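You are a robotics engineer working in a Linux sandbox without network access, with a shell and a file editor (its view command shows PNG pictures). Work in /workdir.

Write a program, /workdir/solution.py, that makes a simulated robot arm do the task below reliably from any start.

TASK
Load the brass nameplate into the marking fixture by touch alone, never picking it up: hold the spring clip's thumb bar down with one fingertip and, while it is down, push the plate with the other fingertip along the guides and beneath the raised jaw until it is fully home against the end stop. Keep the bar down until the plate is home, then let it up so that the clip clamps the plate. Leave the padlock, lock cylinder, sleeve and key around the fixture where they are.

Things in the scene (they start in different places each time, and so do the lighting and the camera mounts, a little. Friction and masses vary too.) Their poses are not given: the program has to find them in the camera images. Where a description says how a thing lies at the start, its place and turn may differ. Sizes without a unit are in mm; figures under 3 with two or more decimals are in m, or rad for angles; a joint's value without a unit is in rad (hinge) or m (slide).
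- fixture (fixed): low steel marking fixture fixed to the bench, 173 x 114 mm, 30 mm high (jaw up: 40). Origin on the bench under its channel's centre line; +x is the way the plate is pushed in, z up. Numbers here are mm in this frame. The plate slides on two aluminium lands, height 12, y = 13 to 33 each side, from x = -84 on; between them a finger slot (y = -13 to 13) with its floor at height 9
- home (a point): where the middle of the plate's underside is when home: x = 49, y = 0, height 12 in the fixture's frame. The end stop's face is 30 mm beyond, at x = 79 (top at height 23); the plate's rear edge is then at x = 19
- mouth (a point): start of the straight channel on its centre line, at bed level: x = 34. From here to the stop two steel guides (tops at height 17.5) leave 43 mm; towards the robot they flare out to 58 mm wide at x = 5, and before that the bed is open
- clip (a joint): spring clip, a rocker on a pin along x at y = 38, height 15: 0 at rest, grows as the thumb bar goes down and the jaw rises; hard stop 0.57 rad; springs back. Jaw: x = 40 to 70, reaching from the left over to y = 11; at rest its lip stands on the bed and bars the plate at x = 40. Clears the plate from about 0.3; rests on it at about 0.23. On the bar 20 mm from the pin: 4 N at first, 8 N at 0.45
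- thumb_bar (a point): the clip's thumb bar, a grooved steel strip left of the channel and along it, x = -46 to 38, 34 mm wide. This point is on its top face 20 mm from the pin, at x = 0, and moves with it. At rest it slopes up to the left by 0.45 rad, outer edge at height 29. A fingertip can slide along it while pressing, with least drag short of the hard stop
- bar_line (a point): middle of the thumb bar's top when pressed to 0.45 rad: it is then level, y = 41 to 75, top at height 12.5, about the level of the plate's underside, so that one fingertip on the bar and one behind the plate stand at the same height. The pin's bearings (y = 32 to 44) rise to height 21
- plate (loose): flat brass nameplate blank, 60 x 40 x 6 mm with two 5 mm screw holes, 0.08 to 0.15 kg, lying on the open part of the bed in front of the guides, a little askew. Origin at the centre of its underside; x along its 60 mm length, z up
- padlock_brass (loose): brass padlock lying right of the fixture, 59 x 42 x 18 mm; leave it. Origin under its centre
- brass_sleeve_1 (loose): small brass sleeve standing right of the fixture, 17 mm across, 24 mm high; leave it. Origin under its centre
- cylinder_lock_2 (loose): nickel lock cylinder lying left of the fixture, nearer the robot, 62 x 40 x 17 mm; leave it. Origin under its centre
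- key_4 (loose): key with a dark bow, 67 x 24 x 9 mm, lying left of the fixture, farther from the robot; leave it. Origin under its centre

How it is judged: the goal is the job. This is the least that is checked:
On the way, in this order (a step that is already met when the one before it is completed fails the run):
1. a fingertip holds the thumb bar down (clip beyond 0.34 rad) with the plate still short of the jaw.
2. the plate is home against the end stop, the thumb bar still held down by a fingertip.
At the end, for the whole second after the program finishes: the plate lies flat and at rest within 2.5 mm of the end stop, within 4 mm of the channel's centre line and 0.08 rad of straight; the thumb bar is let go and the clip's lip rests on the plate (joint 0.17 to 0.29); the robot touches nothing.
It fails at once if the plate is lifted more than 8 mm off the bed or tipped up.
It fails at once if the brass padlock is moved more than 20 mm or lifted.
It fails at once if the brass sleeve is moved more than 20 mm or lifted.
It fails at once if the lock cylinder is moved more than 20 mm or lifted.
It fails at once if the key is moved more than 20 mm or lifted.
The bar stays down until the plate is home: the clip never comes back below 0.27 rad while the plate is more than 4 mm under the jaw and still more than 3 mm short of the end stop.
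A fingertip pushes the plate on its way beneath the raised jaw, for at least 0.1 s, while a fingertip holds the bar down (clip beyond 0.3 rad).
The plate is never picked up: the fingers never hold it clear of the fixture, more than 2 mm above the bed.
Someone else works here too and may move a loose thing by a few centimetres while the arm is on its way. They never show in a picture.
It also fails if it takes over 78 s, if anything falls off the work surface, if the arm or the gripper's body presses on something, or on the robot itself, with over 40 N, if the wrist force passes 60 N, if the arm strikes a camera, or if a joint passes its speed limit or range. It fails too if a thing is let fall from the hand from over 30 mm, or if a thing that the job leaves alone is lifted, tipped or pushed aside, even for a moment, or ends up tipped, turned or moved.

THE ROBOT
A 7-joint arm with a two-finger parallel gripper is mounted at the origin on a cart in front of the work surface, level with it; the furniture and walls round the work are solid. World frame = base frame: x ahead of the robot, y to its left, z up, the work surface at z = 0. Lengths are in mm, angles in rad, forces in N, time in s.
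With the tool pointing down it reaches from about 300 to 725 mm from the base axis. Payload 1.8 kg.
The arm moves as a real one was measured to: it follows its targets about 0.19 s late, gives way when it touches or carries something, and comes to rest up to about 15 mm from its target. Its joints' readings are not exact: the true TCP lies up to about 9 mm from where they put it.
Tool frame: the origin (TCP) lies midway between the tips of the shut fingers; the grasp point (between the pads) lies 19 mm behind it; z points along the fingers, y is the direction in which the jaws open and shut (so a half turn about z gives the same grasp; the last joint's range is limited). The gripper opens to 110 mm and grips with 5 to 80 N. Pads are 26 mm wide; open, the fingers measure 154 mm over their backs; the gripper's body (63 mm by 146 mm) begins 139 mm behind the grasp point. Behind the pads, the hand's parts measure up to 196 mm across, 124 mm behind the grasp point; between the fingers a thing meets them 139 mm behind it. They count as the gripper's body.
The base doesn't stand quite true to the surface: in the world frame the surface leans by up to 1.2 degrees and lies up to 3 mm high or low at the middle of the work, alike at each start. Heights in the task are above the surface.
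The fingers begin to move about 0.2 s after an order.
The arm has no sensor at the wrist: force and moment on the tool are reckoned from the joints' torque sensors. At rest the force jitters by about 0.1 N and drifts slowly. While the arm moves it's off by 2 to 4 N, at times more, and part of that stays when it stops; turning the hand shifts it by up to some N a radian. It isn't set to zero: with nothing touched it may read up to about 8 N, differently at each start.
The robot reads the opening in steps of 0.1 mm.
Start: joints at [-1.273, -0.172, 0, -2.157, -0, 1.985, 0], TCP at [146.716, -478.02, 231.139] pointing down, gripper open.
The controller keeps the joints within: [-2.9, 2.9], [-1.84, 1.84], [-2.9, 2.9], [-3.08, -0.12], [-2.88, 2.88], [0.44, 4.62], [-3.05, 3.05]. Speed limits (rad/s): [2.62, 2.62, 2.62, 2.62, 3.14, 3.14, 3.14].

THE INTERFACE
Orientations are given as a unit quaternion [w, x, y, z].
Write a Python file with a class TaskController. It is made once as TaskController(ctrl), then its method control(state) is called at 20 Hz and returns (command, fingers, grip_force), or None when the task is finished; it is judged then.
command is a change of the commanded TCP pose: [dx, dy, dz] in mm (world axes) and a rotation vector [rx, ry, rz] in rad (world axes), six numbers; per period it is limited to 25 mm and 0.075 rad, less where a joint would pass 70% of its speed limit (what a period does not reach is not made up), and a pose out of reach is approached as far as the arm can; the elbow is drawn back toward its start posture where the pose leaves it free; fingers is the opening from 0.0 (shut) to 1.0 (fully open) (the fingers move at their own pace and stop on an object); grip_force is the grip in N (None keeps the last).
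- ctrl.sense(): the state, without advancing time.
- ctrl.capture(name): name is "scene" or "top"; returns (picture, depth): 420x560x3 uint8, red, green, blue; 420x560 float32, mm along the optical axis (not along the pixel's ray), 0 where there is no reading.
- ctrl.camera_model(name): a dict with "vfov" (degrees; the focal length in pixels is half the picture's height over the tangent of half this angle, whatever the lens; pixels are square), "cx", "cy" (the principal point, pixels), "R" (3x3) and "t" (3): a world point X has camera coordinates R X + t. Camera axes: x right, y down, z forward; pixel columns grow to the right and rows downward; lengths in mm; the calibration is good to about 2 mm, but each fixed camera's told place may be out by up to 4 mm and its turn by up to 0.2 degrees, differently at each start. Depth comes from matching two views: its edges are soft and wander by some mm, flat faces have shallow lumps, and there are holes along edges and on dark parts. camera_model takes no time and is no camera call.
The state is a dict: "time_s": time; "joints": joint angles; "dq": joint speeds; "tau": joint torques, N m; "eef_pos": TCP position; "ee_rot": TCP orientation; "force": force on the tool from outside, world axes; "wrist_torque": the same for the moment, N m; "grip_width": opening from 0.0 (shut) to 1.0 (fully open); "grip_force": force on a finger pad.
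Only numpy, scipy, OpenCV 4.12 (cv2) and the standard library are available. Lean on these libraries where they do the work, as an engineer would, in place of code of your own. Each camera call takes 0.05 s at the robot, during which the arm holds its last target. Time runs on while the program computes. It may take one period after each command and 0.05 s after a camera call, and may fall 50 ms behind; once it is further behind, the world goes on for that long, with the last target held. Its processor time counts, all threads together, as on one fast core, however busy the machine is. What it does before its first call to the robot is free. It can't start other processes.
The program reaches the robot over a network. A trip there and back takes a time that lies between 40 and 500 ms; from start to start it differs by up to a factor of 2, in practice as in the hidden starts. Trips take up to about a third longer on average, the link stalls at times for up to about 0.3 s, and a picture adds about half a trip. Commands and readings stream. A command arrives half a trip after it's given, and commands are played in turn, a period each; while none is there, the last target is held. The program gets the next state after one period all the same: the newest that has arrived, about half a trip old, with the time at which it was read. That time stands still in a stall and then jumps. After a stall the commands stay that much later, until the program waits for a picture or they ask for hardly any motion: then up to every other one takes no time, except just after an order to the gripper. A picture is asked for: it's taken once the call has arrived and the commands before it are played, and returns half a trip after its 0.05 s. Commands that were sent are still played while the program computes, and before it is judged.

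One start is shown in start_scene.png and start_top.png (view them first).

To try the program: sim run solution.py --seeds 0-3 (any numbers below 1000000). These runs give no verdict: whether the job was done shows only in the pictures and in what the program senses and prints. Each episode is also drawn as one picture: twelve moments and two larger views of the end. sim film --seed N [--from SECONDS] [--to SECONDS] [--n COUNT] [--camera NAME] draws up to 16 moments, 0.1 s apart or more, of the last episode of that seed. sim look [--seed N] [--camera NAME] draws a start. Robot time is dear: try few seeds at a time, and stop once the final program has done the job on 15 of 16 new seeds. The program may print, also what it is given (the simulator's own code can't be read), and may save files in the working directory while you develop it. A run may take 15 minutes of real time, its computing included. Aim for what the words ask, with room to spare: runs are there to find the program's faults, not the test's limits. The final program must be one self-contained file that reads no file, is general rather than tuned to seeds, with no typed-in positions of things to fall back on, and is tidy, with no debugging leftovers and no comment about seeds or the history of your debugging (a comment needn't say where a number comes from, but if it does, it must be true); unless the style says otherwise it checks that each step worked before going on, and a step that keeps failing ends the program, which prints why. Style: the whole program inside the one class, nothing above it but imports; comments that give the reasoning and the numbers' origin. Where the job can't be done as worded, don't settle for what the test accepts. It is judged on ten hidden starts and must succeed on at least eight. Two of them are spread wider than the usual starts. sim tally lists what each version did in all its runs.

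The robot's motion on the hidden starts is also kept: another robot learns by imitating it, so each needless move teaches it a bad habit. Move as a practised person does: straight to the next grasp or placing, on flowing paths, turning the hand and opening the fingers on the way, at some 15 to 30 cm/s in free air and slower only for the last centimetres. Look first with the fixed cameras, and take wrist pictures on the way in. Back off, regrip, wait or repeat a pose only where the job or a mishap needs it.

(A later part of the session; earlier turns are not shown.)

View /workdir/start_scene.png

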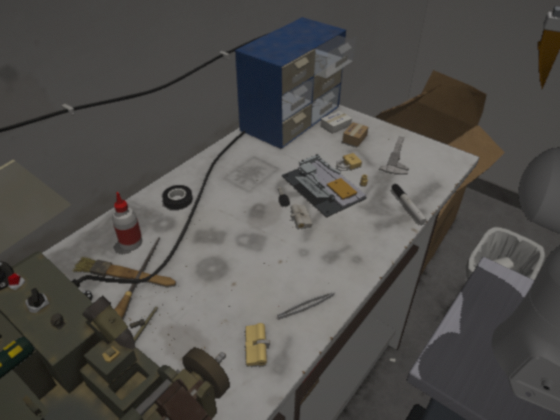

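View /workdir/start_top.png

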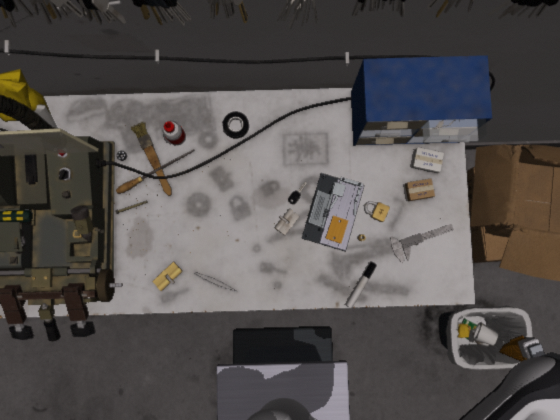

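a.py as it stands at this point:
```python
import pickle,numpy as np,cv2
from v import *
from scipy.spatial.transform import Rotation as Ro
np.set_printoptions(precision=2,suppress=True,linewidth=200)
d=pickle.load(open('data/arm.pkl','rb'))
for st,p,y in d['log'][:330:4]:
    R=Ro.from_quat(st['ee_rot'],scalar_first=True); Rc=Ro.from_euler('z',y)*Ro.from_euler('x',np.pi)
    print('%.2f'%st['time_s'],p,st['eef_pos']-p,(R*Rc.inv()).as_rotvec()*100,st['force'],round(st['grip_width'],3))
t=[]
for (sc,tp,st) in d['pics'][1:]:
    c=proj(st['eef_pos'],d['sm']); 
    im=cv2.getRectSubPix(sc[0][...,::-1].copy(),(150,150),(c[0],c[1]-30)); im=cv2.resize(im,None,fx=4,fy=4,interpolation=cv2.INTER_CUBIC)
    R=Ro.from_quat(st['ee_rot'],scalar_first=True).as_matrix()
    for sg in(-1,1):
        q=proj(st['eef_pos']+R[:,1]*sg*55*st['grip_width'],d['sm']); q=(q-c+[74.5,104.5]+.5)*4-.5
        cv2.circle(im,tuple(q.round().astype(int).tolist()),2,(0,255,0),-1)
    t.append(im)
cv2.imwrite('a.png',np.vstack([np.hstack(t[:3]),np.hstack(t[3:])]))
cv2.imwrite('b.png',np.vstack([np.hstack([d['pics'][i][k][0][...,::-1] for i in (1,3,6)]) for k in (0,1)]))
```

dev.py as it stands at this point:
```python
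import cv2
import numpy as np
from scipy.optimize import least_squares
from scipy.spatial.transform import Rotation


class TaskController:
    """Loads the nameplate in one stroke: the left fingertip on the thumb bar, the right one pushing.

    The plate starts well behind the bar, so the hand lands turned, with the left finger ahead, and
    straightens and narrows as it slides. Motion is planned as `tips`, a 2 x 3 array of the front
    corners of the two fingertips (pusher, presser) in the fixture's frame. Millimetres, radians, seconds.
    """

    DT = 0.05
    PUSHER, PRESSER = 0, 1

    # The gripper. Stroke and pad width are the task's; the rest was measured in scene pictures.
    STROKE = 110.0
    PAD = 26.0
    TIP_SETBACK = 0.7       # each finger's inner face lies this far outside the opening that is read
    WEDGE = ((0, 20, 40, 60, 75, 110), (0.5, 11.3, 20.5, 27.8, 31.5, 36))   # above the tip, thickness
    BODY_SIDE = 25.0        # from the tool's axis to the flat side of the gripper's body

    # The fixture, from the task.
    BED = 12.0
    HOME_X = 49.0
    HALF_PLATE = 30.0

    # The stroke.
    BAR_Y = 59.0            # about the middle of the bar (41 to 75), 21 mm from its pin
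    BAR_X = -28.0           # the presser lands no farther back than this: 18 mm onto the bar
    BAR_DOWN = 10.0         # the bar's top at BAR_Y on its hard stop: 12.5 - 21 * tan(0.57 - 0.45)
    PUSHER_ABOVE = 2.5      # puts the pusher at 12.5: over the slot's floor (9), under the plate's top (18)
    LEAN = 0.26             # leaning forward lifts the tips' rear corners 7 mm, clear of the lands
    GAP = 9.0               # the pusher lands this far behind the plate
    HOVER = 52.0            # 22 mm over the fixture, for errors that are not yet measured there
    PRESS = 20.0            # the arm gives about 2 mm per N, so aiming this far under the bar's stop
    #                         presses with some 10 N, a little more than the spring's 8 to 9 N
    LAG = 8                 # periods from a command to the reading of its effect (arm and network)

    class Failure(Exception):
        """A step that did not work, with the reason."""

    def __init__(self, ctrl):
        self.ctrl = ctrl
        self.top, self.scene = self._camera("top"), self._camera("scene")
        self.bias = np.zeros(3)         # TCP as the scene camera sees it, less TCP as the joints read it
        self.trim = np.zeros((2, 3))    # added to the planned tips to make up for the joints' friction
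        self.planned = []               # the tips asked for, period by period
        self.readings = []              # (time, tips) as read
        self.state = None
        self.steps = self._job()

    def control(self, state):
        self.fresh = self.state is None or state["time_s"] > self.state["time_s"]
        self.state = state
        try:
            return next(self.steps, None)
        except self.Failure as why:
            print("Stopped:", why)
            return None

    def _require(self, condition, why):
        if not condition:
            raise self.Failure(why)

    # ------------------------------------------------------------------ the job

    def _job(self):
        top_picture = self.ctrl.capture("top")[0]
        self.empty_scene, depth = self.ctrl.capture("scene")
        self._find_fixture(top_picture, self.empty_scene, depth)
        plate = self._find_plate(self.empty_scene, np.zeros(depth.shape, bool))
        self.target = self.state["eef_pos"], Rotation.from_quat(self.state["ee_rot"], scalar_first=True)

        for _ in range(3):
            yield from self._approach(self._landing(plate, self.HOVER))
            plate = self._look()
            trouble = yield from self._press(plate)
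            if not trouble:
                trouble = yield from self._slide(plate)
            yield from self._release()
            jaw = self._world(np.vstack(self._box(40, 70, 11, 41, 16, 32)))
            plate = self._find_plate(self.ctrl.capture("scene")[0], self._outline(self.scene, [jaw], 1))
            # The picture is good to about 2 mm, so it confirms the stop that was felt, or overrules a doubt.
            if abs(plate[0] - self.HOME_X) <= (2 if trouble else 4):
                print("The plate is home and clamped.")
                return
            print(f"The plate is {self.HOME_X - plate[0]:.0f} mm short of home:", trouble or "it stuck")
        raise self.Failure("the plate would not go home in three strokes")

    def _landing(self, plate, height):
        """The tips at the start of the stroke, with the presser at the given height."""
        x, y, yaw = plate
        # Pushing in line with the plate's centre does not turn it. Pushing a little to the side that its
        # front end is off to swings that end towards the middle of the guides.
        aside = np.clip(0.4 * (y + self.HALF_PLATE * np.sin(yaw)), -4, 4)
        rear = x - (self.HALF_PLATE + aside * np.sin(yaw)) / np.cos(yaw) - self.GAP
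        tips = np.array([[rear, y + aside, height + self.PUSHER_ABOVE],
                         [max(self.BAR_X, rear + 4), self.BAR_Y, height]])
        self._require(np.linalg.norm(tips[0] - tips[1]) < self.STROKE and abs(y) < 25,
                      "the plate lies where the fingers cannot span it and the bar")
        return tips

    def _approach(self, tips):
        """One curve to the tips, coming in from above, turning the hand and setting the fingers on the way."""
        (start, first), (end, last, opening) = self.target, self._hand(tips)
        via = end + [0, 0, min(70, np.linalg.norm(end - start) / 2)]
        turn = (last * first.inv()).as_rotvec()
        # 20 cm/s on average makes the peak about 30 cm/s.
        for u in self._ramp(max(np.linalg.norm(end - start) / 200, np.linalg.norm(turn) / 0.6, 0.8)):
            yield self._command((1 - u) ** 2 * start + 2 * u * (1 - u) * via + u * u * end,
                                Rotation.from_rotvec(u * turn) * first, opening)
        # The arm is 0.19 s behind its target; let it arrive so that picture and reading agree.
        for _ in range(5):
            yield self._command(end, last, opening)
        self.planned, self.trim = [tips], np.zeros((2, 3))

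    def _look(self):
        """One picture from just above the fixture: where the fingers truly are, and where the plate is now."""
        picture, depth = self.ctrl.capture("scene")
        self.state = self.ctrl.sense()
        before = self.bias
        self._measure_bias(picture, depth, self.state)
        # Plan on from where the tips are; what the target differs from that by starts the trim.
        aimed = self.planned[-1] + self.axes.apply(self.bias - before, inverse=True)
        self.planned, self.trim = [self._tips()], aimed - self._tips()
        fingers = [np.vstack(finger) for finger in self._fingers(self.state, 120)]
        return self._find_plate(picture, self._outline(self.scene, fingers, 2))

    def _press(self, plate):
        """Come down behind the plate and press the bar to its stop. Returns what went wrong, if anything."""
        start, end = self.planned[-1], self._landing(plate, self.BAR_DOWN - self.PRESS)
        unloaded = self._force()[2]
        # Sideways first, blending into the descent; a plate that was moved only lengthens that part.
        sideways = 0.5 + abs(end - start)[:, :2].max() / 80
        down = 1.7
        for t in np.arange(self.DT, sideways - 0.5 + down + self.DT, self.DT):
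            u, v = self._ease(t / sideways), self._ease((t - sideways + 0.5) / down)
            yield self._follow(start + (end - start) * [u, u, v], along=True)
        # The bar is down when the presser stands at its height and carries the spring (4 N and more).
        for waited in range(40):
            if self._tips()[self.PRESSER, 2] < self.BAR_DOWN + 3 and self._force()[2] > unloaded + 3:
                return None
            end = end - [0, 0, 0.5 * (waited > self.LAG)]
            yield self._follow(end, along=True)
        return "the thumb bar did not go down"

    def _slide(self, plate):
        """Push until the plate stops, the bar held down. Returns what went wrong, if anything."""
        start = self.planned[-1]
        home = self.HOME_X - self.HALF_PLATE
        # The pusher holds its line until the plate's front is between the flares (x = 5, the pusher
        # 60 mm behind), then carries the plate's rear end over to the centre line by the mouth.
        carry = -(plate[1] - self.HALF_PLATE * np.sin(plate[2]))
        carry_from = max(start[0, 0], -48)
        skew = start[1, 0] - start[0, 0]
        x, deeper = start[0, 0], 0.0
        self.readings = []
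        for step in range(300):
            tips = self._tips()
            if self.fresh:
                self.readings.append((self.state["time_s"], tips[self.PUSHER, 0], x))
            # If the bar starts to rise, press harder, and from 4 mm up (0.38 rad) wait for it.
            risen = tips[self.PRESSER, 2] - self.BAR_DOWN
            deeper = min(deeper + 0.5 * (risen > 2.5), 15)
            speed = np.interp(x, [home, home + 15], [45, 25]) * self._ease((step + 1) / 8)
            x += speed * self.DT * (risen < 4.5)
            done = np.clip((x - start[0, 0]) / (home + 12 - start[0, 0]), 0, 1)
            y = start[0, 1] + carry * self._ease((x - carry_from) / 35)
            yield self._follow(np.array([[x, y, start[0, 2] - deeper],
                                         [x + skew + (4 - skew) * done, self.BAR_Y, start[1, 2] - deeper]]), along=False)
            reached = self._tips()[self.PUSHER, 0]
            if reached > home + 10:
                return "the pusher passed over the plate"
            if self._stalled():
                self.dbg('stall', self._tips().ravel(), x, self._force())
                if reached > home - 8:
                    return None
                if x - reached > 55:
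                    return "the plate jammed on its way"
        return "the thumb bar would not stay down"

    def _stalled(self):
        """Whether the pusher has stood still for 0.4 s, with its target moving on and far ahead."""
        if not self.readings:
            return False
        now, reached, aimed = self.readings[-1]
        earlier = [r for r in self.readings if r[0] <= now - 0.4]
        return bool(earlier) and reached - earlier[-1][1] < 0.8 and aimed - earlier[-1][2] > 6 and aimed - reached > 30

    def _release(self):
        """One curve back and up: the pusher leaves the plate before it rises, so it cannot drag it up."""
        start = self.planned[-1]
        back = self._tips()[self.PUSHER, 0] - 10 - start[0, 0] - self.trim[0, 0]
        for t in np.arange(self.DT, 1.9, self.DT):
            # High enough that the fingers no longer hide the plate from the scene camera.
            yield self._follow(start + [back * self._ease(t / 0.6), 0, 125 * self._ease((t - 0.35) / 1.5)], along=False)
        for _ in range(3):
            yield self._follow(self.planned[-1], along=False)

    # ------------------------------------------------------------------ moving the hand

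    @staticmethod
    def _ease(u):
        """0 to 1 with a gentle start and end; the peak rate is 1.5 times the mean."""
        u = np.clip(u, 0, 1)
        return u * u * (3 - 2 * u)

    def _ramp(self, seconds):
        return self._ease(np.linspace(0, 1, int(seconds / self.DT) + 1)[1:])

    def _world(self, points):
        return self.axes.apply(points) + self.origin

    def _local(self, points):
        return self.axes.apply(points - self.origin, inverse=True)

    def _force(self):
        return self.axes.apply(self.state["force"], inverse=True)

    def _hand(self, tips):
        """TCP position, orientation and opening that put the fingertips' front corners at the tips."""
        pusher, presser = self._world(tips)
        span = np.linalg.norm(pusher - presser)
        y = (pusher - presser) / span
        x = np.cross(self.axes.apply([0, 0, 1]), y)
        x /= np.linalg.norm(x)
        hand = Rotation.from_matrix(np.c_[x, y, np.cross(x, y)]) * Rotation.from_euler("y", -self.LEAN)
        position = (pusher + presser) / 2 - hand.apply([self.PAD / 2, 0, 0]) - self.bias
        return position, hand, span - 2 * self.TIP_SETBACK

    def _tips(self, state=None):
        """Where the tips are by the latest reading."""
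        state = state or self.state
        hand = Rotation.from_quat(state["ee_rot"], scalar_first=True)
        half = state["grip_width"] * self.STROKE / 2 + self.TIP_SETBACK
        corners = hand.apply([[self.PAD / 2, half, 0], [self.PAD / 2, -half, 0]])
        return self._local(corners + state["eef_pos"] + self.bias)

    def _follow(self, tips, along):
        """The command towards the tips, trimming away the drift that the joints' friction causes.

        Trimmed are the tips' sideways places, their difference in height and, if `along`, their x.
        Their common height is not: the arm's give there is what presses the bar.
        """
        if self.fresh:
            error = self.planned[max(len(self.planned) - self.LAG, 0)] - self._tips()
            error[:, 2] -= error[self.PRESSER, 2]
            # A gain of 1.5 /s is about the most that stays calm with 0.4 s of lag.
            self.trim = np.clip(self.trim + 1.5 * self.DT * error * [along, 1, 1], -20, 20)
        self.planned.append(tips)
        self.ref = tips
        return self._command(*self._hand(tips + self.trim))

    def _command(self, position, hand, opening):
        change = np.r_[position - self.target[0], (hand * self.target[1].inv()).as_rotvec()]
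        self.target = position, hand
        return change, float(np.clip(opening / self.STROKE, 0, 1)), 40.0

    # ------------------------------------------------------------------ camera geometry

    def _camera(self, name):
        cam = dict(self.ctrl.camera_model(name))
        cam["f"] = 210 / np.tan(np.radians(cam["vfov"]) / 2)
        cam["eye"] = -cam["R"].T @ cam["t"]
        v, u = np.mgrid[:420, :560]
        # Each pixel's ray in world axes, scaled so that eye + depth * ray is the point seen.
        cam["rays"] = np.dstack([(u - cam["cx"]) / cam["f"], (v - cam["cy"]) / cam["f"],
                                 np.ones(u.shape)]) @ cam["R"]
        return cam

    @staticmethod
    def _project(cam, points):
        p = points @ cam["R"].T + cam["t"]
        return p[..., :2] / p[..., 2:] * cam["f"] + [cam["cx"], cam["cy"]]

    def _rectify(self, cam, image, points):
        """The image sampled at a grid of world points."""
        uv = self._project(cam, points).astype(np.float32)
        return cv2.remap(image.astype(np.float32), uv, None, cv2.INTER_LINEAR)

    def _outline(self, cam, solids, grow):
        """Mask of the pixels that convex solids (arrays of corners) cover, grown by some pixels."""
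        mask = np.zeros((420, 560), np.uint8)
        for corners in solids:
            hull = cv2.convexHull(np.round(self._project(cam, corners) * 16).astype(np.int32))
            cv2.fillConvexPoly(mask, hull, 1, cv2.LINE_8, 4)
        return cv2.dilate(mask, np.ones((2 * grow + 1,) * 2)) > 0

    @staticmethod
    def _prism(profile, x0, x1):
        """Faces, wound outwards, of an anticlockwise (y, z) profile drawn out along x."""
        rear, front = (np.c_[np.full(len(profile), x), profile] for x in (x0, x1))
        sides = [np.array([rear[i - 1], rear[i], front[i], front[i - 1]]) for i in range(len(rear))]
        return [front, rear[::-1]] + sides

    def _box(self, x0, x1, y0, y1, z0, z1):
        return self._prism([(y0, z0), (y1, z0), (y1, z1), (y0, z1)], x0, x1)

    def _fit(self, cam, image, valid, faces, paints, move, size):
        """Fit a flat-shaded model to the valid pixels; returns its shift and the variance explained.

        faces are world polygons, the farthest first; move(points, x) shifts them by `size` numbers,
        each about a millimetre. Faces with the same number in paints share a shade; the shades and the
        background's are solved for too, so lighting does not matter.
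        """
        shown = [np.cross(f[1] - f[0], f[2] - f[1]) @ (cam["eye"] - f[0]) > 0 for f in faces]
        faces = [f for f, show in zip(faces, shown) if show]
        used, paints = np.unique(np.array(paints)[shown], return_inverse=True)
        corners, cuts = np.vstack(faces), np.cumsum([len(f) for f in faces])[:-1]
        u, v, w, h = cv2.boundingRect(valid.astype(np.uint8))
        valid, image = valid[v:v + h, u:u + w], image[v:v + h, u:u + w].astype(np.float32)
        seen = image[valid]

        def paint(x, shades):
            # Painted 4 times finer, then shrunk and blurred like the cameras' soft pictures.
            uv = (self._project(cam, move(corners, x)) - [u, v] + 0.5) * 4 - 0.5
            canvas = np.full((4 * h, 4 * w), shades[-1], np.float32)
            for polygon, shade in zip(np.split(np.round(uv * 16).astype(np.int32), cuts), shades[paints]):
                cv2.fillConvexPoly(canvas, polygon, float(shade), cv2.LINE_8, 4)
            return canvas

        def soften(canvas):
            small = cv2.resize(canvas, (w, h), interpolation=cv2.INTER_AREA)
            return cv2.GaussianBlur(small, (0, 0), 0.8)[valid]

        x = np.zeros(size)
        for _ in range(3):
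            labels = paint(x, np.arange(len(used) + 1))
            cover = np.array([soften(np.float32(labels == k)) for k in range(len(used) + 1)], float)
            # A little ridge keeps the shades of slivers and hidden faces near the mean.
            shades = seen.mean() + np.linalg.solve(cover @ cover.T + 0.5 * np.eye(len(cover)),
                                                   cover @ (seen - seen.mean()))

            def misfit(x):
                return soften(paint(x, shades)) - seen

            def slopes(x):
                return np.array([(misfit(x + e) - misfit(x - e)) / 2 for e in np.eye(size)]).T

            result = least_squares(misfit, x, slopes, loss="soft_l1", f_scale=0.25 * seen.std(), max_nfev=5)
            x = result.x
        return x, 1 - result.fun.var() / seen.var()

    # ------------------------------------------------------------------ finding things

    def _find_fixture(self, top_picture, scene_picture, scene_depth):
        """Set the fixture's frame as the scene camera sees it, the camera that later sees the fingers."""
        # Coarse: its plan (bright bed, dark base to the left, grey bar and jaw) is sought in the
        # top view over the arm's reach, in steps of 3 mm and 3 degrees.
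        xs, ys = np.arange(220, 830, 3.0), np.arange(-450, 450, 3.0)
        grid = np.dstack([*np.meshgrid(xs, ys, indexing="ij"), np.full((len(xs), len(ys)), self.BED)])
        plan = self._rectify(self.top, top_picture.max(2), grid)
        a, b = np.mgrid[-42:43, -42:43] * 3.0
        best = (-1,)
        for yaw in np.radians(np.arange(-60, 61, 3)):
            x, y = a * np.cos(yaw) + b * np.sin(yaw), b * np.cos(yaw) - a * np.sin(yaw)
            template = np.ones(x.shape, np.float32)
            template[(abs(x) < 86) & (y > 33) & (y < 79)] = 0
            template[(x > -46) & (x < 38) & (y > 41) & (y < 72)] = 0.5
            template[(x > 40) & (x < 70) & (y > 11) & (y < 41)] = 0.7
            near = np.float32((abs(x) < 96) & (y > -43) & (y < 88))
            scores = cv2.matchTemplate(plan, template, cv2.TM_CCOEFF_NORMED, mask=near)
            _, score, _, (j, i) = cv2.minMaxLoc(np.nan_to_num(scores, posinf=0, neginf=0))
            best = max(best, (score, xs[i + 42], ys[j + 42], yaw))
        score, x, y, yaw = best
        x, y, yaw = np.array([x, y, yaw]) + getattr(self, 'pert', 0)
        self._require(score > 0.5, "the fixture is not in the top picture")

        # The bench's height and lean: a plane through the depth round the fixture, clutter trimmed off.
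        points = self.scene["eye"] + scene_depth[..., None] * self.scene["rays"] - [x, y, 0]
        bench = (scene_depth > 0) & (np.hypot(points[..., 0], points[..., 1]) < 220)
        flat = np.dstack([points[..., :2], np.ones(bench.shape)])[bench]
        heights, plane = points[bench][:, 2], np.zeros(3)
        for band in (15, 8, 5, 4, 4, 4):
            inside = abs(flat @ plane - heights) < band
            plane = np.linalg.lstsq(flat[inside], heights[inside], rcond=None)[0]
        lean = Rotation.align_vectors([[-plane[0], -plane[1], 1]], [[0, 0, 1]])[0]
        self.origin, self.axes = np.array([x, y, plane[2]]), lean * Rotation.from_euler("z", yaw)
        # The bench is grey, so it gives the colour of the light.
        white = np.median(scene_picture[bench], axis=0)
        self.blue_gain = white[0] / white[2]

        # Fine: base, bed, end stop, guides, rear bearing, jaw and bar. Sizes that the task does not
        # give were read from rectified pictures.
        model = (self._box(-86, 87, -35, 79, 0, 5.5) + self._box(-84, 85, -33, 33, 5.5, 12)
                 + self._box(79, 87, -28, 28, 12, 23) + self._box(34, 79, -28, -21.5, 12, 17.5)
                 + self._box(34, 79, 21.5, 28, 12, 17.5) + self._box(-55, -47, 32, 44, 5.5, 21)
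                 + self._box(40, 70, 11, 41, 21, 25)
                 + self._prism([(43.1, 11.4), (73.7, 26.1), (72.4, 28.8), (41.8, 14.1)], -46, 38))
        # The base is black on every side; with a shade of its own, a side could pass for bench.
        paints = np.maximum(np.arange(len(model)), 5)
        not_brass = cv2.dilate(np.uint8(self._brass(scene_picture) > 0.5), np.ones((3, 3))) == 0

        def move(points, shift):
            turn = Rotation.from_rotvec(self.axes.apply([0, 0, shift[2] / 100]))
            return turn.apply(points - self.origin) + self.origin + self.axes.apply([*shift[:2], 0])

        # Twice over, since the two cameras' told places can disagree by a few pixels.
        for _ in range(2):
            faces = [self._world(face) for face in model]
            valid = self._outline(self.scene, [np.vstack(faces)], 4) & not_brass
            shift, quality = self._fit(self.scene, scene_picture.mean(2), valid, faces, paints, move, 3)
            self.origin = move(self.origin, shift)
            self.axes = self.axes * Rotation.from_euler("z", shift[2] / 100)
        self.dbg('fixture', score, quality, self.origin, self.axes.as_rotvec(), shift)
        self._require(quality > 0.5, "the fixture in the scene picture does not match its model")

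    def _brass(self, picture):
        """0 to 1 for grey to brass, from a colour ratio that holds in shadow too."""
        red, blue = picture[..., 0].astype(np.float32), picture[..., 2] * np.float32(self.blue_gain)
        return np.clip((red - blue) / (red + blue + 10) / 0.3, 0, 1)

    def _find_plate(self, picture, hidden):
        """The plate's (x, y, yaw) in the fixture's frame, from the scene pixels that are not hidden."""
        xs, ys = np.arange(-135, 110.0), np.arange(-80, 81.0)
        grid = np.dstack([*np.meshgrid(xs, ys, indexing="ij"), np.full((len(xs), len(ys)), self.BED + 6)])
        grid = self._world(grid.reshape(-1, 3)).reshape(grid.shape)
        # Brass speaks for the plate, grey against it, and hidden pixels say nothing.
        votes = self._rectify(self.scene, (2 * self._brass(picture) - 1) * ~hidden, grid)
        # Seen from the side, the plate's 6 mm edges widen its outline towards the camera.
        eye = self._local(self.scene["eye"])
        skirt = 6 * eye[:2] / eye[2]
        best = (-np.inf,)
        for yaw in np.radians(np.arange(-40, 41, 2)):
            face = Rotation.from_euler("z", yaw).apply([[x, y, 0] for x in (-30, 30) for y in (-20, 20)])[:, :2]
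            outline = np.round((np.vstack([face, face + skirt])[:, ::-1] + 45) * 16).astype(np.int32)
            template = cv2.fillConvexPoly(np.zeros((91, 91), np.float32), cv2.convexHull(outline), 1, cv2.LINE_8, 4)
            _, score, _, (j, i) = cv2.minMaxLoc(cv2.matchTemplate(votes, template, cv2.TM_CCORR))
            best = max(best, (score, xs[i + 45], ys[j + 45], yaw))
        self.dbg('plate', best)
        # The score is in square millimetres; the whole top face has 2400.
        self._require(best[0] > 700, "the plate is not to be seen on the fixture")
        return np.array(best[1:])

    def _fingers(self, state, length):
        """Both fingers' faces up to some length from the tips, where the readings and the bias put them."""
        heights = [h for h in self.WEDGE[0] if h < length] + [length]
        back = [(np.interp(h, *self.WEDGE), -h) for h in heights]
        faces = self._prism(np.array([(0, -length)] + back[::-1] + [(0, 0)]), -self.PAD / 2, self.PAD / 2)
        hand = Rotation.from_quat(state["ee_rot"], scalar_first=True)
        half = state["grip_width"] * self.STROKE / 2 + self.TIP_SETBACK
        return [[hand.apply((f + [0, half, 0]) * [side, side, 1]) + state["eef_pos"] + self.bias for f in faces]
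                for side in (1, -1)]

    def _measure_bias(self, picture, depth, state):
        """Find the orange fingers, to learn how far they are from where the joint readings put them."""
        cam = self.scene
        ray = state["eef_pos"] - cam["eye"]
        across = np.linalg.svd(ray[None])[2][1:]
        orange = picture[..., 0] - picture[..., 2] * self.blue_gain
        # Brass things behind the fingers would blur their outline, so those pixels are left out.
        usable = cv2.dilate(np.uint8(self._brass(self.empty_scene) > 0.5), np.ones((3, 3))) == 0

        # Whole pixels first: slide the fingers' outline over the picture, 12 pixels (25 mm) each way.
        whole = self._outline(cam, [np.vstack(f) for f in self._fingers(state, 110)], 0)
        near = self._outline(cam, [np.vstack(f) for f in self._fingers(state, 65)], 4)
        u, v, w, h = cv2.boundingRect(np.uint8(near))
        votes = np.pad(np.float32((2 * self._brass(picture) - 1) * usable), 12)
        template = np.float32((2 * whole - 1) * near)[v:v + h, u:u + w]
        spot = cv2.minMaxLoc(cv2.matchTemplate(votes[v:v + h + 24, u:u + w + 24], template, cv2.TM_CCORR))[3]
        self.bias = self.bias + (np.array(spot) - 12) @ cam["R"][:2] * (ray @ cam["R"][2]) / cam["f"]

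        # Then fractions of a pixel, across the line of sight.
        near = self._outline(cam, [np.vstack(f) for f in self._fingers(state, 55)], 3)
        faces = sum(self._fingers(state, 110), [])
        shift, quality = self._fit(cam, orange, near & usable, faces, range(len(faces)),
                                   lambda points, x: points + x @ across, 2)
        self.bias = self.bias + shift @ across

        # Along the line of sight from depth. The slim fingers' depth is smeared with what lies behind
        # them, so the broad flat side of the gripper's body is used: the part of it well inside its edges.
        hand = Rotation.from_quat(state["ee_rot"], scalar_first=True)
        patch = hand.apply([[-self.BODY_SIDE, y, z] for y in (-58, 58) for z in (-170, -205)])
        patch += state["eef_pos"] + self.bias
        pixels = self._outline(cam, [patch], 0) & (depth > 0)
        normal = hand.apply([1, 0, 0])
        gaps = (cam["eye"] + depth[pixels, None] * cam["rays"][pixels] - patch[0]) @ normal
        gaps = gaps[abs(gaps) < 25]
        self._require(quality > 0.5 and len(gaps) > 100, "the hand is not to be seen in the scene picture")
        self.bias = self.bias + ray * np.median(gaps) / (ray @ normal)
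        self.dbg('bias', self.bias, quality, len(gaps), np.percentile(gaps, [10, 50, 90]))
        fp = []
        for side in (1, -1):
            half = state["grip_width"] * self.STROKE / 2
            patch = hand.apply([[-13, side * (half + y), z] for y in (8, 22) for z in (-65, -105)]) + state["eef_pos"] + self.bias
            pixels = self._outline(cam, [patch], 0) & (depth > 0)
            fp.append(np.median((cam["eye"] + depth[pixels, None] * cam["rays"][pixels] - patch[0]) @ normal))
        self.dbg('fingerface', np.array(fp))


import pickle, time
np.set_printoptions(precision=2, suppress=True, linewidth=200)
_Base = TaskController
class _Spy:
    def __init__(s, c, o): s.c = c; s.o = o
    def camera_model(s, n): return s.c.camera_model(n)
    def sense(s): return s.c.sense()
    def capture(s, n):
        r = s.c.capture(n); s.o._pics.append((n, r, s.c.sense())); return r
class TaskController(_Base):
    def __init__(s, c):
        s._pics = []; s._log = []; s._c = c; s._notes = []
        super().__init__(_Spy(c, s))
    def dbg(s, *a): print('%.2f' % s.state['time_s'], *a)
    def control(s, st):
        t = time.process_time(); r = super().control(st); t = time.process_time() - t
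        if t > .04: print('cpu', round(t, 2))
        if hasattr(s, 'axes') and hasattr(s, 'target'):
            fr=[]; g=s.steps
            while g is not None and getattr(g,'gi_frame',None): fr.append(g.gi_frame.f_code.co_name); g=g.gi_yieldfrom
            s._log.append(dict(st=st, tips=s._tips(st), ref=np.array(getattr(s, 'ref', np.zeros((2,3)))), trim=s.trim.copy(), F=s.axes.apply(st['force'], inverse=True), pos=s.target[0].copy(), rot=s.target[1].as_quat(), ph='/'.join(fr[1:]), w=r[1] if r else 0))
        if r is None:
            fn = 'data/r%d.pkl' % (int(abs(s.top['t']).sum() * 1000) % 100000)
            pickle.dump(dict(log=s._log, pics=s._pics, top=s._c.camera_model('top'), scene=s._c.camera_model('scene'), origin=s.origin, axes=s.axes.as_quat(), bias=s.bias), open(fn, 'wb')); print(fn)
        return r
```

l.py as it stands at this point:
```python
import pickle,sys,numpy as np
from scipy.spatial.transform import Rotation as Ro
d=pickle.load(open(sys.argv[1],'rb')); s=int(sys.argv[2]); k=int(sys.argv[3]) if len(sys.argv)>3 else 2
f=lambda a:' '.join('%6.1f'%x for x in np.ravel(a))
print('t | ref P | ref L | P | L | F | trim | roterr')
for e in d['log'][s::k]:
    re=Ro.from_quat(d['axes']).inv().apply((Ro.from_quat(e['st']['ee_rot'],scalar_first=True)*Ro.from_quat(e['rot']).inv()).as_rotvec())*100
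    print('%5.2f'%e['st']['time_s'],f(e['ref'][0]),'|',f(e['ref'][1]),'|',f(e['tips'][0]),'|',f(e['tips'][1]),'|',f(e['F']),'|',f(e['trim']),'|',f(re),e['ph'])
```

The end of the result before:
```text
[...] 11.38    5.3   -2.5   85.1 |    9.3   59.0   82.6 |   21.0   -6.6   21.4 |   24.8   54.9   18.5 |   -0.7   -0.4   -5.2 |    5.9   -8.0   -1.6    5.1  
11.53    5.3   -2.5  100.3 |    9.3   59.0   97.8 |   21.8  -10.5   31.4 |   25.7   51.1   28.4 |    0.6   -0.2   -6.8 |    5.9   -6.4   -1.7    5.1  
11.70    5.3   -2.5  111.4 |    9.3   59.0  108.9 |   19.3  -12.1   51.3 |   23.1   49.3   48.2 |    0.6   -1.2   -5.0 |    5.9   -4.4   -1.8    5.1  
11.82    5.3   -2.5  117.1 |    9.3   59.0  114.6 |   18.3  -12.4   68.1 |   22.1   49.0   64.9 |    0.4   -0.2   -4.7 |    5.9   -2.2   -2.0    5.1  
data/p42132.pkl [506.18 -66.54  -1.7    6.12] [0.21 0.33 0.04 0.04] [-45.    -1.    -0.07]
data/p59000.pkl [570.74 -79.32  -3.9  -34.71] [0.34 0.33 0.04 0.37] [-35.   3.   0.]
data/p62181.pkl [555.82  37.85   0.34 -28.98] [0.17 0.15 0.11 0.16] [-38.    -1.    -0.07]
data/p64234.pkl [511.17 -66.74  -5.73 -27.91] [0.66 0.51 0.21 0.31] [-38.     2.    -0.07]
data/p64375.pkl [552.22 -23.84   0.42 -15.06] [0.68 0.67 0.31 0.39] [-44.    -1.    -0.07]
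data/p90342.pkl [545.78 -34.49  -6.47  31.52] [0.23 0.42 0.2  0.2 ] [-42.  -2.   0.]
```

```bash
cd /workdir; python3 - <<'E'
s=open('head.txt').read()
def between(a,b,new):
    global s
    i=s.index(a); j=s.index(b,i); s=s[:i]+new+s[j:]
between('    """Loads the nameplate','    DT =','''    """Loads the nameplate in one stroke: the left fingertip on the thumb bar, the right one pushing.

    A fingertip dragged along the bar sticks and slips, so the presser stays planted, and the pusher
    swings past it in a straight line as the hand turns and the opening changes. Motion is planned as
    `tips`, a 2 x 3 array of the two fingertips' front corners (pusher, presser) in the fixture's frame.
    Millimetres, radians, newtons and seconds throughout.
    """

''')
between('    # The gripper.','    class Failure','''    # The gripper. Stroke and pad width are the task's; the shapes were measured in scene pictures.
    STROKE = 110.0
    PAD = 26.0
    TIP_SETBACK = 0.7       # each finger's inner face lies this far outside the opening that is read
    BODY_SIDE = 25.0        # from the tool's axis to the flat side of the gripper's body
    # A finger's outline is a wedge that runs out 6 mm past the TCP: (heights above the TCP), (thicknesses).
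    WEDGE = ((-6, 14, 34, 54, 69, 104), (0.5, 11.3, 20.5, 27.8, 31.5, 36))
    CORNER = 9.0            # a tip touches this far ahead of its middle; measured against the end stop

    # The fixture and the plate, from the task.
    BED = 12.0
    HOME_X = 49.0
    HALF_PLATE = 30.0

    # The stroke.
    BAR_X, BAR_Y = -6.0, 59.0   # the presser's place: about the middle of the bar, 21 mm from its pin
    BAR_DOWN = 10.0         # the bar's top there on its hard stop: 12.5 - 21 * tan(0.57 - 0.45)
    PUSHER_ABOVE = 2.5      # puts the pusher at 12.5: over the slot's floor (9), under the plate's top (18)
    GAP = 9.0               # the pusher lands this far behind the plate
    HOVER = 52.0            # 22 mm over the fixture, for the errors that are not yet measured there
    PRESS = 16.0            # aiming this far under the bar's stop, the arm gives about 11 N; the spring needs 9
    OVERSHOOT = 8.0         # the pusher aims this far past home, several times the cameras' error
    LAG = 8                 # periods from a command to the reading of its effect (arm and network)

''')
s=s.replace("        self.readings = []              # (time, tips) as read\n","")
s=s.replace("            plate = self._look()\n","            plate = self._look(plate)\n").replace("self._slide(plate)","self._push(plate)")
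between("        tips = np.array([[rear","    def _approach",'''        # For a plate far back the presser moves back too, to keep the span within the opening.
        tips = np.array([[rear, y + aside, height + self.PUSHER_ABOVE],
                         [min(self.BAR_X, rear + 80), self.BAR_Y, height]])
        self._require(tips[self.PRESSER, 0] > -38 and np.linalg.norm(tips[0] - tips[1]) < self.STROKE and y < 25,
                      "the plate lies where the fingers cannot span it and the bar")
        return tips

''')
s=s.replace("def _look(self):","def _look(self, plate):")
between("        fingers = [np.vstack(finger)","    def _press",'''        fingers = [np.vstack(finger) for finger in self._fingers(self.state, 115)]
        now = self._find_plate(picture, self._outline(self.scene, fingers, 2))
        # The earlier, unhidden view is the better one unless the plate has been moved since.
        return now if np.any(abs(now - plate) > [2.5, 2.5, 0.12]) else plate

''')
s=s.replace("[u, u, v], along=True)","[u, u, v], trimmed=[[1, 1, 1], [1, 1, 0]])").replace("self._follow(end, along=True)","self._follow(end, trimmed=[[1, 1, 1], [1, 1, 0]])")
between("    def _slide","    # ------------------------------------------------------------------ moving",'''    def _push(self, plate):
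        """Push the plate home with the bar held down. Returns what went wrong, if anything."""
        start = self.planned[-1].copy()
        home = self.HOME_X - self.HALF_PLATE
        # The presser stays where it landed, held by friction, so the pusher's plan is exact relative to it.
        planted = self._tips()[self.PRESSER, :2]
        self.trim[self.PRESSER, :2] += start[self.PRESSER, :2] - planted
        self.trim[self.PUSHER, :2] += start[self.PRESSER, :2] - planted
        start[self.PRESSER, :2] = planted
        # The pusher holds its line until the plate's front is between the flares (x = 5, with the pusher
        # 60 mm behind), then carries the plate's rear end over to the centre line.
        carry = self.HALF_PLATE * np.sin(plate[2]) - plate[1]
        carry_from = max(start[0, 0], -50)
        lowest, deeper = self.BAR_DOWN + 2, 0.0

        def towards(x):
            nonlocal lowest, deeper
            # Should the bar rise 1.5 mm off its stop (0.5 rad, still far from letting the jaw down), press harder.
            height = self._tips()[self.PRESSER, 2]
            lowest = min(lowest, height)
            deeper = min(deeper + 0.5 * (height > lowest + 1.5), 12)
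            tips = start - [0, 0, deeper]
            tips[self.PUSHER, :2] = x, start[0, 1] + carry * self._ease((x - carry_from) / 35)
            return self._follow(tips, trimmed=[[0, 1, 1], [0, 0, 0]])

        x = start[0, 0]
        for _ in range(2):
            # At 40 mm/s on average the plate, which has little friction, does not run ahead of the finger.
            first, last = x, home + self.OVERSHOOT
            for u in self._ramp(max((last - first) / 40, 0.8)):
                x = first + (last - first) * u
                yield towards(x)
                # A blocked pusher makes the turning hand force the presser back.
                pusher, presser = self._tips()[:, 0]
                if presser < planted[0] - 8 and pusher < home - 8:
                    break
            else:
                # Home is where the pusher stays behind its plan; if it still keeps up, it creeps on.
                for waited in range(40):
                    pusher = self._tips()[self.PUSHER, 0]
                    if waited >= self.LAG - 2 and abs(pusher - home) < 6:
                        if self.planned[-self.LAG][self.PUSHER, 0] - pusher > 4:
                            self.dbg('home', self._tips().ravel(), x, self._force(), waited, deeper)
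                            return None if self._tips()[self.PRESSER, 2] < self.BAR_DOWN + 5 else "the bar came up"
                        x += 0.5
                    if pusher >= home + 6:
                        return "the pusher met no end stop"
                    yield towards(x)
            # Jammed: ease off, with the bar still down, so that the plate can settle, and push once more.
            first, x = x, self._tips()[self.PUSHER, 0] - 4
            for u in self._ramp(0.8):
                yield towards(first + (x - first) * u)
        return "the plate jammed on its way"

    def _release(self):
        """One curve back and up: the pusher leaves the plate before it rises, so it cannot drag it up."""
        start = self.planned[-1]
        back = self._tips() - start - [[7, 0, 0], [0, 0, 0]]
        back[:, 1:] = 0
        for t in np.arange(self.DT, 1.7, self.DT):
            # High enough that the fingers no longer hide the plate from the scene camera.
            yield self._follow(start + back * self._ease(t / 0.5) + [0, 0, 125 * self._ease((t - 0.2) / 1.45)], trimmed=0)

''')
s=s.replace('''        hand = Rotation.from_matrix(np.c_[x, y, np.cross(x, y)]) * Rotation.from_euler("y", -self.LEAN)
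        position = (pusher + presser) / 2 - hand.apply([self.PAD / 2, 0, 0]) - self.bias''','''        # Leaning forward, the tips touch with their front corners only. While the pusher stands across
        # the slot, 0.26 rad lifts its rear corner 6 mm, clear of the land; later, less will do.
        lean = np.interp(tips[self.PRESSER, 0] - tips[self.PUSHER, 0], [-20, 60], [0.14, 0.26])
        hand = Rotation.from_matrix(np.c_[x, y, np.cross(x, y)]) * Rotation.from_euler("y", -lean)
        position = (pusher + presser) / 2 - hand.apply([self.CORNER, 0, 0]) - self.bias''')
s=s.replace("[[self.PAD / 2, half, 0], [self.PAD / 2, -half, 0]]","[[self.CORNER, half, 0], [self.CORNER, -half, 0]]")
between("    def _follow","        if self.fresh:",'''    def _follow(self, tips, trimmed):
        """The command towards the tips, trimming the drift that the joints' friction causes.

        trimmed marks the coordinates to trim. Of the heights, only the pusher's over the presser can
        be: the arm's give in their common height is what presses the bar.
        """
''')
s=s.replace("error * [along, 1, 1]","error * trimmed")
open('head.txt','w').write(s)
s=open('vision.txt').read()
s=s.replace("""[(0, -length)] + back[::-1] + [(0, 0)]""","""[(0, -length)] + back[::-1] + [(0, -heights[0])]""")
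s=s.replace("state, 110)","state, 104)").replace("state, 65)","state, 60)").replace("state, 55)","state, 50)").replace("(-170, -205)","(-168, -205)")
s=s.replace("up to some length from the tips","up to some length behind the TCP")
open('vision.txt','w').write(s)
E
sed -i 's/st,110/st,104/' show.py; sed -i "s/f(e\['trim'\])/f(e['trim'][0]),'|',f(e['st']['wrist_torque'][2]*10)/" l.py
cat head.txt vision.txt wrap.txt > dev.py; sim run dev.py --seeds 1,3 | tee o.txt; python3 l.py $(grep -o 'data/r.*pkl' o.txt|head -1) 64 3 | head -80
```

```text
seed 1: ran (12.73 s, 0.26 s of it while the program computed)
  peaks (forces smoothed over 0.04 s; joint_speed as a share of its limit): {'wrist_N': 19.22, 'joint_speed': 0.22}
  printed:
    0.00 fixture 0.848882794380188 0.87097573 [545.81 -34.5   -6.44] [0.01 0.01 0.31] [ 0.02 -0.05 -0.  ]
    0.00 plate (2358.578125, np.float64(-41.0), np.float64(-1.0), np.float64(-0.03490658503988659))
    cpu 1.04
    4.52 bias [ 1.35  1.04 -3.77] 0.9259783 1281 [-0.24  2.12  4.3 ]
    4.52 fingerface [ 0.67 -0.1 ]
    4.52 plate (2463.35498046875, np.float64(-41.0), np.float64(-1.0), np.float64(0.0))
    cpu 0.15
    9.27 home [ 18.45  -2.62  12.73 -12.95  61.7   11.17] 27.0 [-6.14  7.38 14.73] 6 6.0
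    10.93 plate (1137.672607421875, np.float64(49.0), np.float64(0.0), np.float64(0.03490658503988659))
    The plate is home and clamped.
    cpu 0.08
    data/r34159.pkl
seed 3: ran (12.1 s, 0.23 s of it while the program computed)
  peaks (forces smoothed over 0.04 s; joint_speed as a share of its limit): {'wrist_N': 19.93, 'joint_speed': 0.21}
  printed:
    0.00 fixture 0.8105719685554504 0.8789756 [506.28 -66.74  -1.87] [0.01 0.01 0.06] [0. 0. 0.]
    0.00 plate (2316.072265625, np.float64(-45.0), np.float64(-1.0), np.float64(-0.06981317007977318))
    cpu 0.98
    3.93 bias [ 1.    0.96 -0.16] 0.91059816 1361 [-2.2   0.04  2.07]
    3.93 fingerface [1.36 2.47]
    3.93 plate (2512.890380859375, np.float64(-45.0), np.float64(0.0), np.float64(-0.06981317007977318))
    cpu 0.14
    8.79 home [18.62 -4.47 12.47 -8.81 61.18 10.49] 27.0 [-7.19  3.91 16.91] 6 6.0
    10.43 plate (1183.54638671875, np.float64(49.0), np.float64(2.0), np.float64(0.0))
    The plate is home and clamped.
    cpu 0.08
    data/r69497.pkl
seed 1 drawn, picture: /workdir/pics/film_13_1.png
seed 3 drawn, picture: /workdir/pics/film_13_3.png
2 run
t | ref P | ref L | P | L | F | trim | roterr
 4.08    0.0    0.0    0.0 |    0.0    0.0    0.0 |  -81.5    3.8   57.1 |   -5.3   61.9   55.4 |    2.1   -0.1   -3.1 |    0.0    0.0    0.0 |    1.3 |   -0.1   -1.1   -3.5 _approach
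 4.61  -78.3    0.1   49.2 |   -3.5   59.9   47.1 |  -77.7    0.3   49.8 |   -2.8   60.0   47.6 |    1.1   -0.7   -3.0 |   -0.5   -1.8    0.9 |    0.6 |   -0.5   -0.8   -1.8 _press
 4.78  -79.1   -0.8   46.5 |   -4.7   59.5   44.3 |  -77.6    0.3   49.8 |   -2.7   60.0   47.6 |    1.1   -0.5   -3.0 |   -0.6   -1.8    0.9 |    0.6 |   -0.5   -0.7   -2.4 _press
 4.92  -79.9   -1.6   42.0 |   -5.8   59.1   39.8 |  -77.8   -0.2   49.7 |   -2.9   59.6   47.4 |    1.1   -0.9   -2.6 |   -0.6   -1.7    0.8 |    0.4 |   -0.6   -0.7   -2.9 _press
 5.07  -80.0   -1.8   36.2 |   -6.0   59.0   34.0 |  -78.3   -1.5   49.3 |   -3.7   58.6   46.8 |    1.6   -1.1   -2.2 |   -0.7   -1.4    0.8 |    1.0 |   -0.8   -0.6   -2.5 _press
 5.21  -80.0   -1.8   29.7 |   -6.0   59.0   27.4 |  -79.1   -2.6   48.5 |   -4.7   57.9   45.9 |    2.9   -0.3   -0.9 |   -0.8   -1.1    0.7 |    2.0 |   -0.9   -0.4   -2.0 _press
 5.37  -80.0   -1.8   22.7 |   -6.0   59.0   20.3 |  -80.6   -3.4   46.2 |   -6.5   57.5   43.2 |    2.8   -0.3   -0.3 |   -0.7   -0.7    0.5 |    1.8 |   -0.9    0.1   -1.4 _press
 5.53  -80.0   -1.8   15.7 |   -6.0   59.0   13.3 |  -83.2   -3.1   41.6 |   -9.4   58.1   38.2 |    3.2   -1.0   -1.1 |   -0.2   -0.4    0.3 |    2.1 |   -0.7    1.1   -1.0 _press
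 5.67  -80.0   -1.8    9.2 |   -6.0   59.0    6.8 |  -84.0   -2.9   36.2 |  -10.4   58.4   32.6 |    1.9   -0.5   -1.2 |    0.7   -0.1    0.0 |    1.1 |   -0.7    1.8   -0.7 _press
 5.81  -80.0   -1.8    3.6 |   -6.0   59.0    1.2 |  -83.5   -3.2   30.2 |   -9.9   58.3   26.5 |    1.6   -1.5    1.5 |    1.5    0.2   -0.3 |    0.5 |   -0.9    2.0   -0.3 _press
 5.98  -80.0   -1.8   -0.6 |   -6.0   59.0   -3.1 |  -82.9   -2.1   25.4 |   -9.7   59.5   21.7 |   -0.5    0.1    2.9 |    2.2    0.3   -0.6 |    0.8 |   -0.9    2.4    0.3 _press
 6.13  -80.0   -1.8   -3.1 |   -6.0   59.0   -5.6 |  -82.7   -1.8   21.8 |   -9.5   60.0   18.3 |    0.3    0.2    3.4 |    2.8    0.3   -0.8 |    2.0 |   -0.9    2.5    0.7 _press
 6.27  -80.0   -1.8   -3.5 |   -6.0   59.0   -6.0 |  -82.5   -1.6   17.9 |   -9.3   60.2   14.5 |   -0.9    0.7    4.2 |    3.3    0.3   -1.1 |    2.0 |   -0.8    2.7    1.0 _press
 6.43  -79.1   -1.8   -3.5 |   -9.3   60.1   -6.0 |  -82.5   -1.8   13.4 |   -9.2   59.9   10.3 |   -0.5    0.7    5.1 |    6.6   -0.9   -1.2 |    2.7 |   -0.6    2.7   -3.0 _push
 6.54  -76.2   -1.8   -3.5 |   -9.3   60.1   -6.0 |  -82.7   -1.7   12.5 |   -9.3   59.8    9.6 |   -0.3   -0.2    8.8 |    6.6   -0.9   -1.3 |    4.0 |   -0.4    2.7   -5.3 _push
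 6.73  -71.8   -1.8   -3.5 |   -9.3   60.1   -6.0 |  -82.4   -2.1   12.1 |   -9.5   60.1    9.6 |   -0.2   -0.7    8.8 |    6.6   -0.9   -1.4 |    3.0 |   -0.1    2.5   -7.8 _push
 6.88  -66.1   -1.8   -3.5 |   -9.3   60.1   -6.0 |  -80.2   -2.0   12.2 |   -9.6   60.0   10.0 |    0.7   -0.4    7.5 |    6.6   -0.9   -1.3 |    3.3 |    0.2    2.4  -11.1 _push
 7.02  -59.2   -1.8   -3.5 |   -9.3   60.1   -6.0 |  -78.1   -1.9   12.3 |   -9.6   60.2   10.4 |    1.7   -1.8    6.9 |    6.6   -0.8   -1.2 |    3.1 |    1.1    2.7  -15.9 _push
 7.17  -51.4   -1.8   -3.5 |   -9.3   60.1   -6.0 |  -74.1   -1.6   12.3 |   -9.2   60.5   11.0 |   -1.4   -2.3    6.0 |    6.6   -0.8   -1.0 |    3.4 |    2.2    2.9  -21.4 _push
 7.30  -42.9   -1.8   -4.0 |   -9.3   60.1   -6.5 |  -70.2   -1.4   12.1 |   -9.6   60.4   11.2 |   -2.0   -2.0    6.8 |    6.6   -0.9   -0.7 |    1.6 |    3.4    3.3  -28.3 _push
 7.47  -34.1   -1.8   -5.5 |   -9.3   60.1   -8.0 |  -62.5   -1.2   12.5 |   -9.3   60.6   11.7 |   -1.8   -1.8    5.3 |    6.6   -1.1   -0.3 |    1.7 |    4.0    3.6  -33.5 _push
 7.62  -25.0   -1.9   -7.0 |   -9.3   60.1   -9.5 |  -55.1   -1.6   12.5 |   -9.0   60.6   11.5 |   -0.4   -1.1    5.5 |    6.6   -1.2    0.1 |    2.5 |    4.1    4.2  -39.4 _push
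 7.78  -16.0   -1.9   -8.5 |   -9.3   60.1  -11.0 |  -45.9   -1.9   12.5 |   -8.8   60.4   11.2 |    0.4   -1.0    8.1 |    6.6   -1.2    0.4 |    2.1 |    3.6    4.6  -43.5 _push
 7.92   -7.2   -1.9   -8.5 |   -9.3   60.1  -11.0 |  -37.4   -2.1   12.5 |   -8.4   60.4   10.8 |   -1.2   -0.6    7.5 |    6.6   -1.1    0.6 |    0.7 |    2.7    5.1  -47.0 _push
 8.07    1.0   -1.9   -8.5 |   -9.3   60.1  -11.0 |  -27.2   -2.3   12.7 |   -7.8   60.4   10.6 |   -0.6    3.2    9.5 |    6.6   -1.1    0.7 |    2.4 |    1.5    5.5  -46.8 _push
 8.23    8.5   -1.9   -8.5 |   -9.3   60.1  -11.0 |  -17.1   -2.1   12.6 |   -7.2   60.5   10.4 |   -2.0    4.9   11.6 |    6.6   -1.0    0.8 |    1.5 |    0.4    5.9  -43.9 _push
 8.38   15.1   -1.9   -8.5 |   -9.3   60.1  -11.0 |   -8.1   -1.9   12.5 |   -6.8   60.7   10.3 |   -3.1    5.5   14.6 |    6.6   -1.0    0.9 |    0.0 |   -0.2    5.6  -39.8 _push
 8.51   20.4   -1.9   -8.5 |   -9.3   60.1  -11.0 |   -1.1   -1.7   12.5 |   -6.5   61.0   10.4 |   -3.8    5.9   14.9 |    6.6   -1.0    0.9 |   -1.0 |   -0.4    4.7  -36.2 _push
 8.65   24.3   -1.9   -8.5 |   -9.3   60.1  -11.0 |    6.0   -1.5   12.6 |   -6.5   61.3   10.6 |   -4.3    6.3   14.7 |    6.6   -1.0    1.1 |   -2.0 |   -0.1    3.7  -30.1 _push
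 8.82   26.6   -1.9   -8.5 |   -9.3   60.1  -11.0 |   13.4   -1.5   12.7 |   -6.7   61.5   10.8 |   -5.3    7.0   14.7 |    6.6   -1.1    1.2 |   -2.3 |    0.3    2.9  -21.4 _push
 8.98   27.0   -1.9   -8.5 |   -9.3   60.1  -11.0 |   18.1   -1.8   12.8 |   -7.6   61.6   10.9 |   -5.5    7.6   13.9 |    6.6   -1.2    1.3 |   -5.5 |    0.5    3.0  -14.4 _push
 9.12   27.0   -1.9   -8.5 |   -9.3   60.1  -11.0 |   18.5   -2.4   12.7 |  -10.2   61.5   11.0 |   -6.6    5.9   15.2 |    6.6   -1.1    1.5 |   -7.2 |    0.8    3.6  -10.7 _push
 9.27   26.6   -1.9   -9.5 |   -9.4   60.1  -12.0 |   18.5   -2.6   12.7 |  -12.9   61.7   11.2 |   -6.1    7.4   14.7 |    6.6   -1.0    1.6 |   -5.5 |    1.0    4.1   -7.2 _release
 9.43   21.5   -1.9   -9.5 |  -10.6   60.1  -12.0 |   18.5   -2.7   12.8 |  -14.1   61.8   11.1 |   -6.4    7.7   14.6 |    6.6   -1.0    1.6 |   -6.0 |    1.0    4.3   -1.0 _release
 9.56   14.8   -1.9   -5.8 |  -12.2   60.1   -8.3 |   18.6   -2.8   12.8 |  -14.2   61.6   11.0 |   -5.9    7.7   15.7 |    6.6   -1.0    1.6 |   -7.1 |    1.0    4.3    5.9 _release
 9.71   11.5   -1.9    4.3 |  -12.9   60.1    1.8 |   18.6   -2.8   12.9 |  -14.2   61.4   10.8 |   -5.0    9.1   16.1 |    6.6   -1.0    1.6 |   -8.1 |    0.8    4.2    9.6 _release
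 9.86   11.5   -1.9   19.1 |  -12.9   60.1   16.6 |   18.1   -2.7   13.1 |  -13.6   61.2   10.7 |   -4.6    8.9   14.8 |    6.6   -1.0    1.6 |   -4.4 |    0.3    4.0    8.3 _release
10.03   11.5   -1.9   37.0 |  -12.9   60.1   34.5 |   16.2   -1.6   13.7 |  -12.3   61.1   11.1 |   -3.0    7.8    9.5 |    6.6   -1.0    1.6 |    1.9 |    0.1    3.6    5.0 _release
10.18   11.5   -1.9   56.2 |  -12.9   60.1   53.7 |   14.6   -0.8   14.6 |  -12.0   61.1   12.0 |   -0.9    6.7    4.1 |    6.6   -1.0    1.6 |    1.3 |    0.2    3.3    2.9 _release
10.32   11.5   -1.9   75.2 |  -12.9   60.1   72.7 |   16.1   -1.4   18.8 |   -9.9   60.5   16.0 |   -1.9    6.1    2.6 |    6.6   -1.0    1.6 |    2.4 |    0.2    2.6    2.1 _release
10.46   11.5   -1.9   92.2 |  -12.9   60.1   89.7 |   20.8   -4.7   29.7 |   -4.7   57.2   26.1 |    2.9    4.9   -2.1 |    6.6   -1.0    1.6 |    3.8 |   -0.4    0.8    1.6 _release
10.61   11.5   -1.9  105.6 |  -12.9   60.1  103.1 |   24.4   -7.7   45.5 |   -0.6   54.5   41.1 |    3.1    3.4   -4.4 |    6.6   -1.0    1.6 |    2.7 |   -1.0   -0.6    0.8 _release
10.77   11.5   -1.9  113.8 |  -12.9   60.1  111.3 |   24.8   -8.2   65.7 |    0.2   54.1   61.1 |    1.3    4.1   -2.7 |    6.6   -1.0    1.6 |    3.3 |   -1.4   -0.8    0.0 _release
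10.93   11.5   -1.9  115.5 |  -12.9   60.1  113.0 |   25.0   -8.0   87.1 |    0.8   54.4   82.2 |    1.6    4.1   -3.4 |    6.6   -1.0    1.6 |    3.2 |   -1.7   -1.0   -0.5
```

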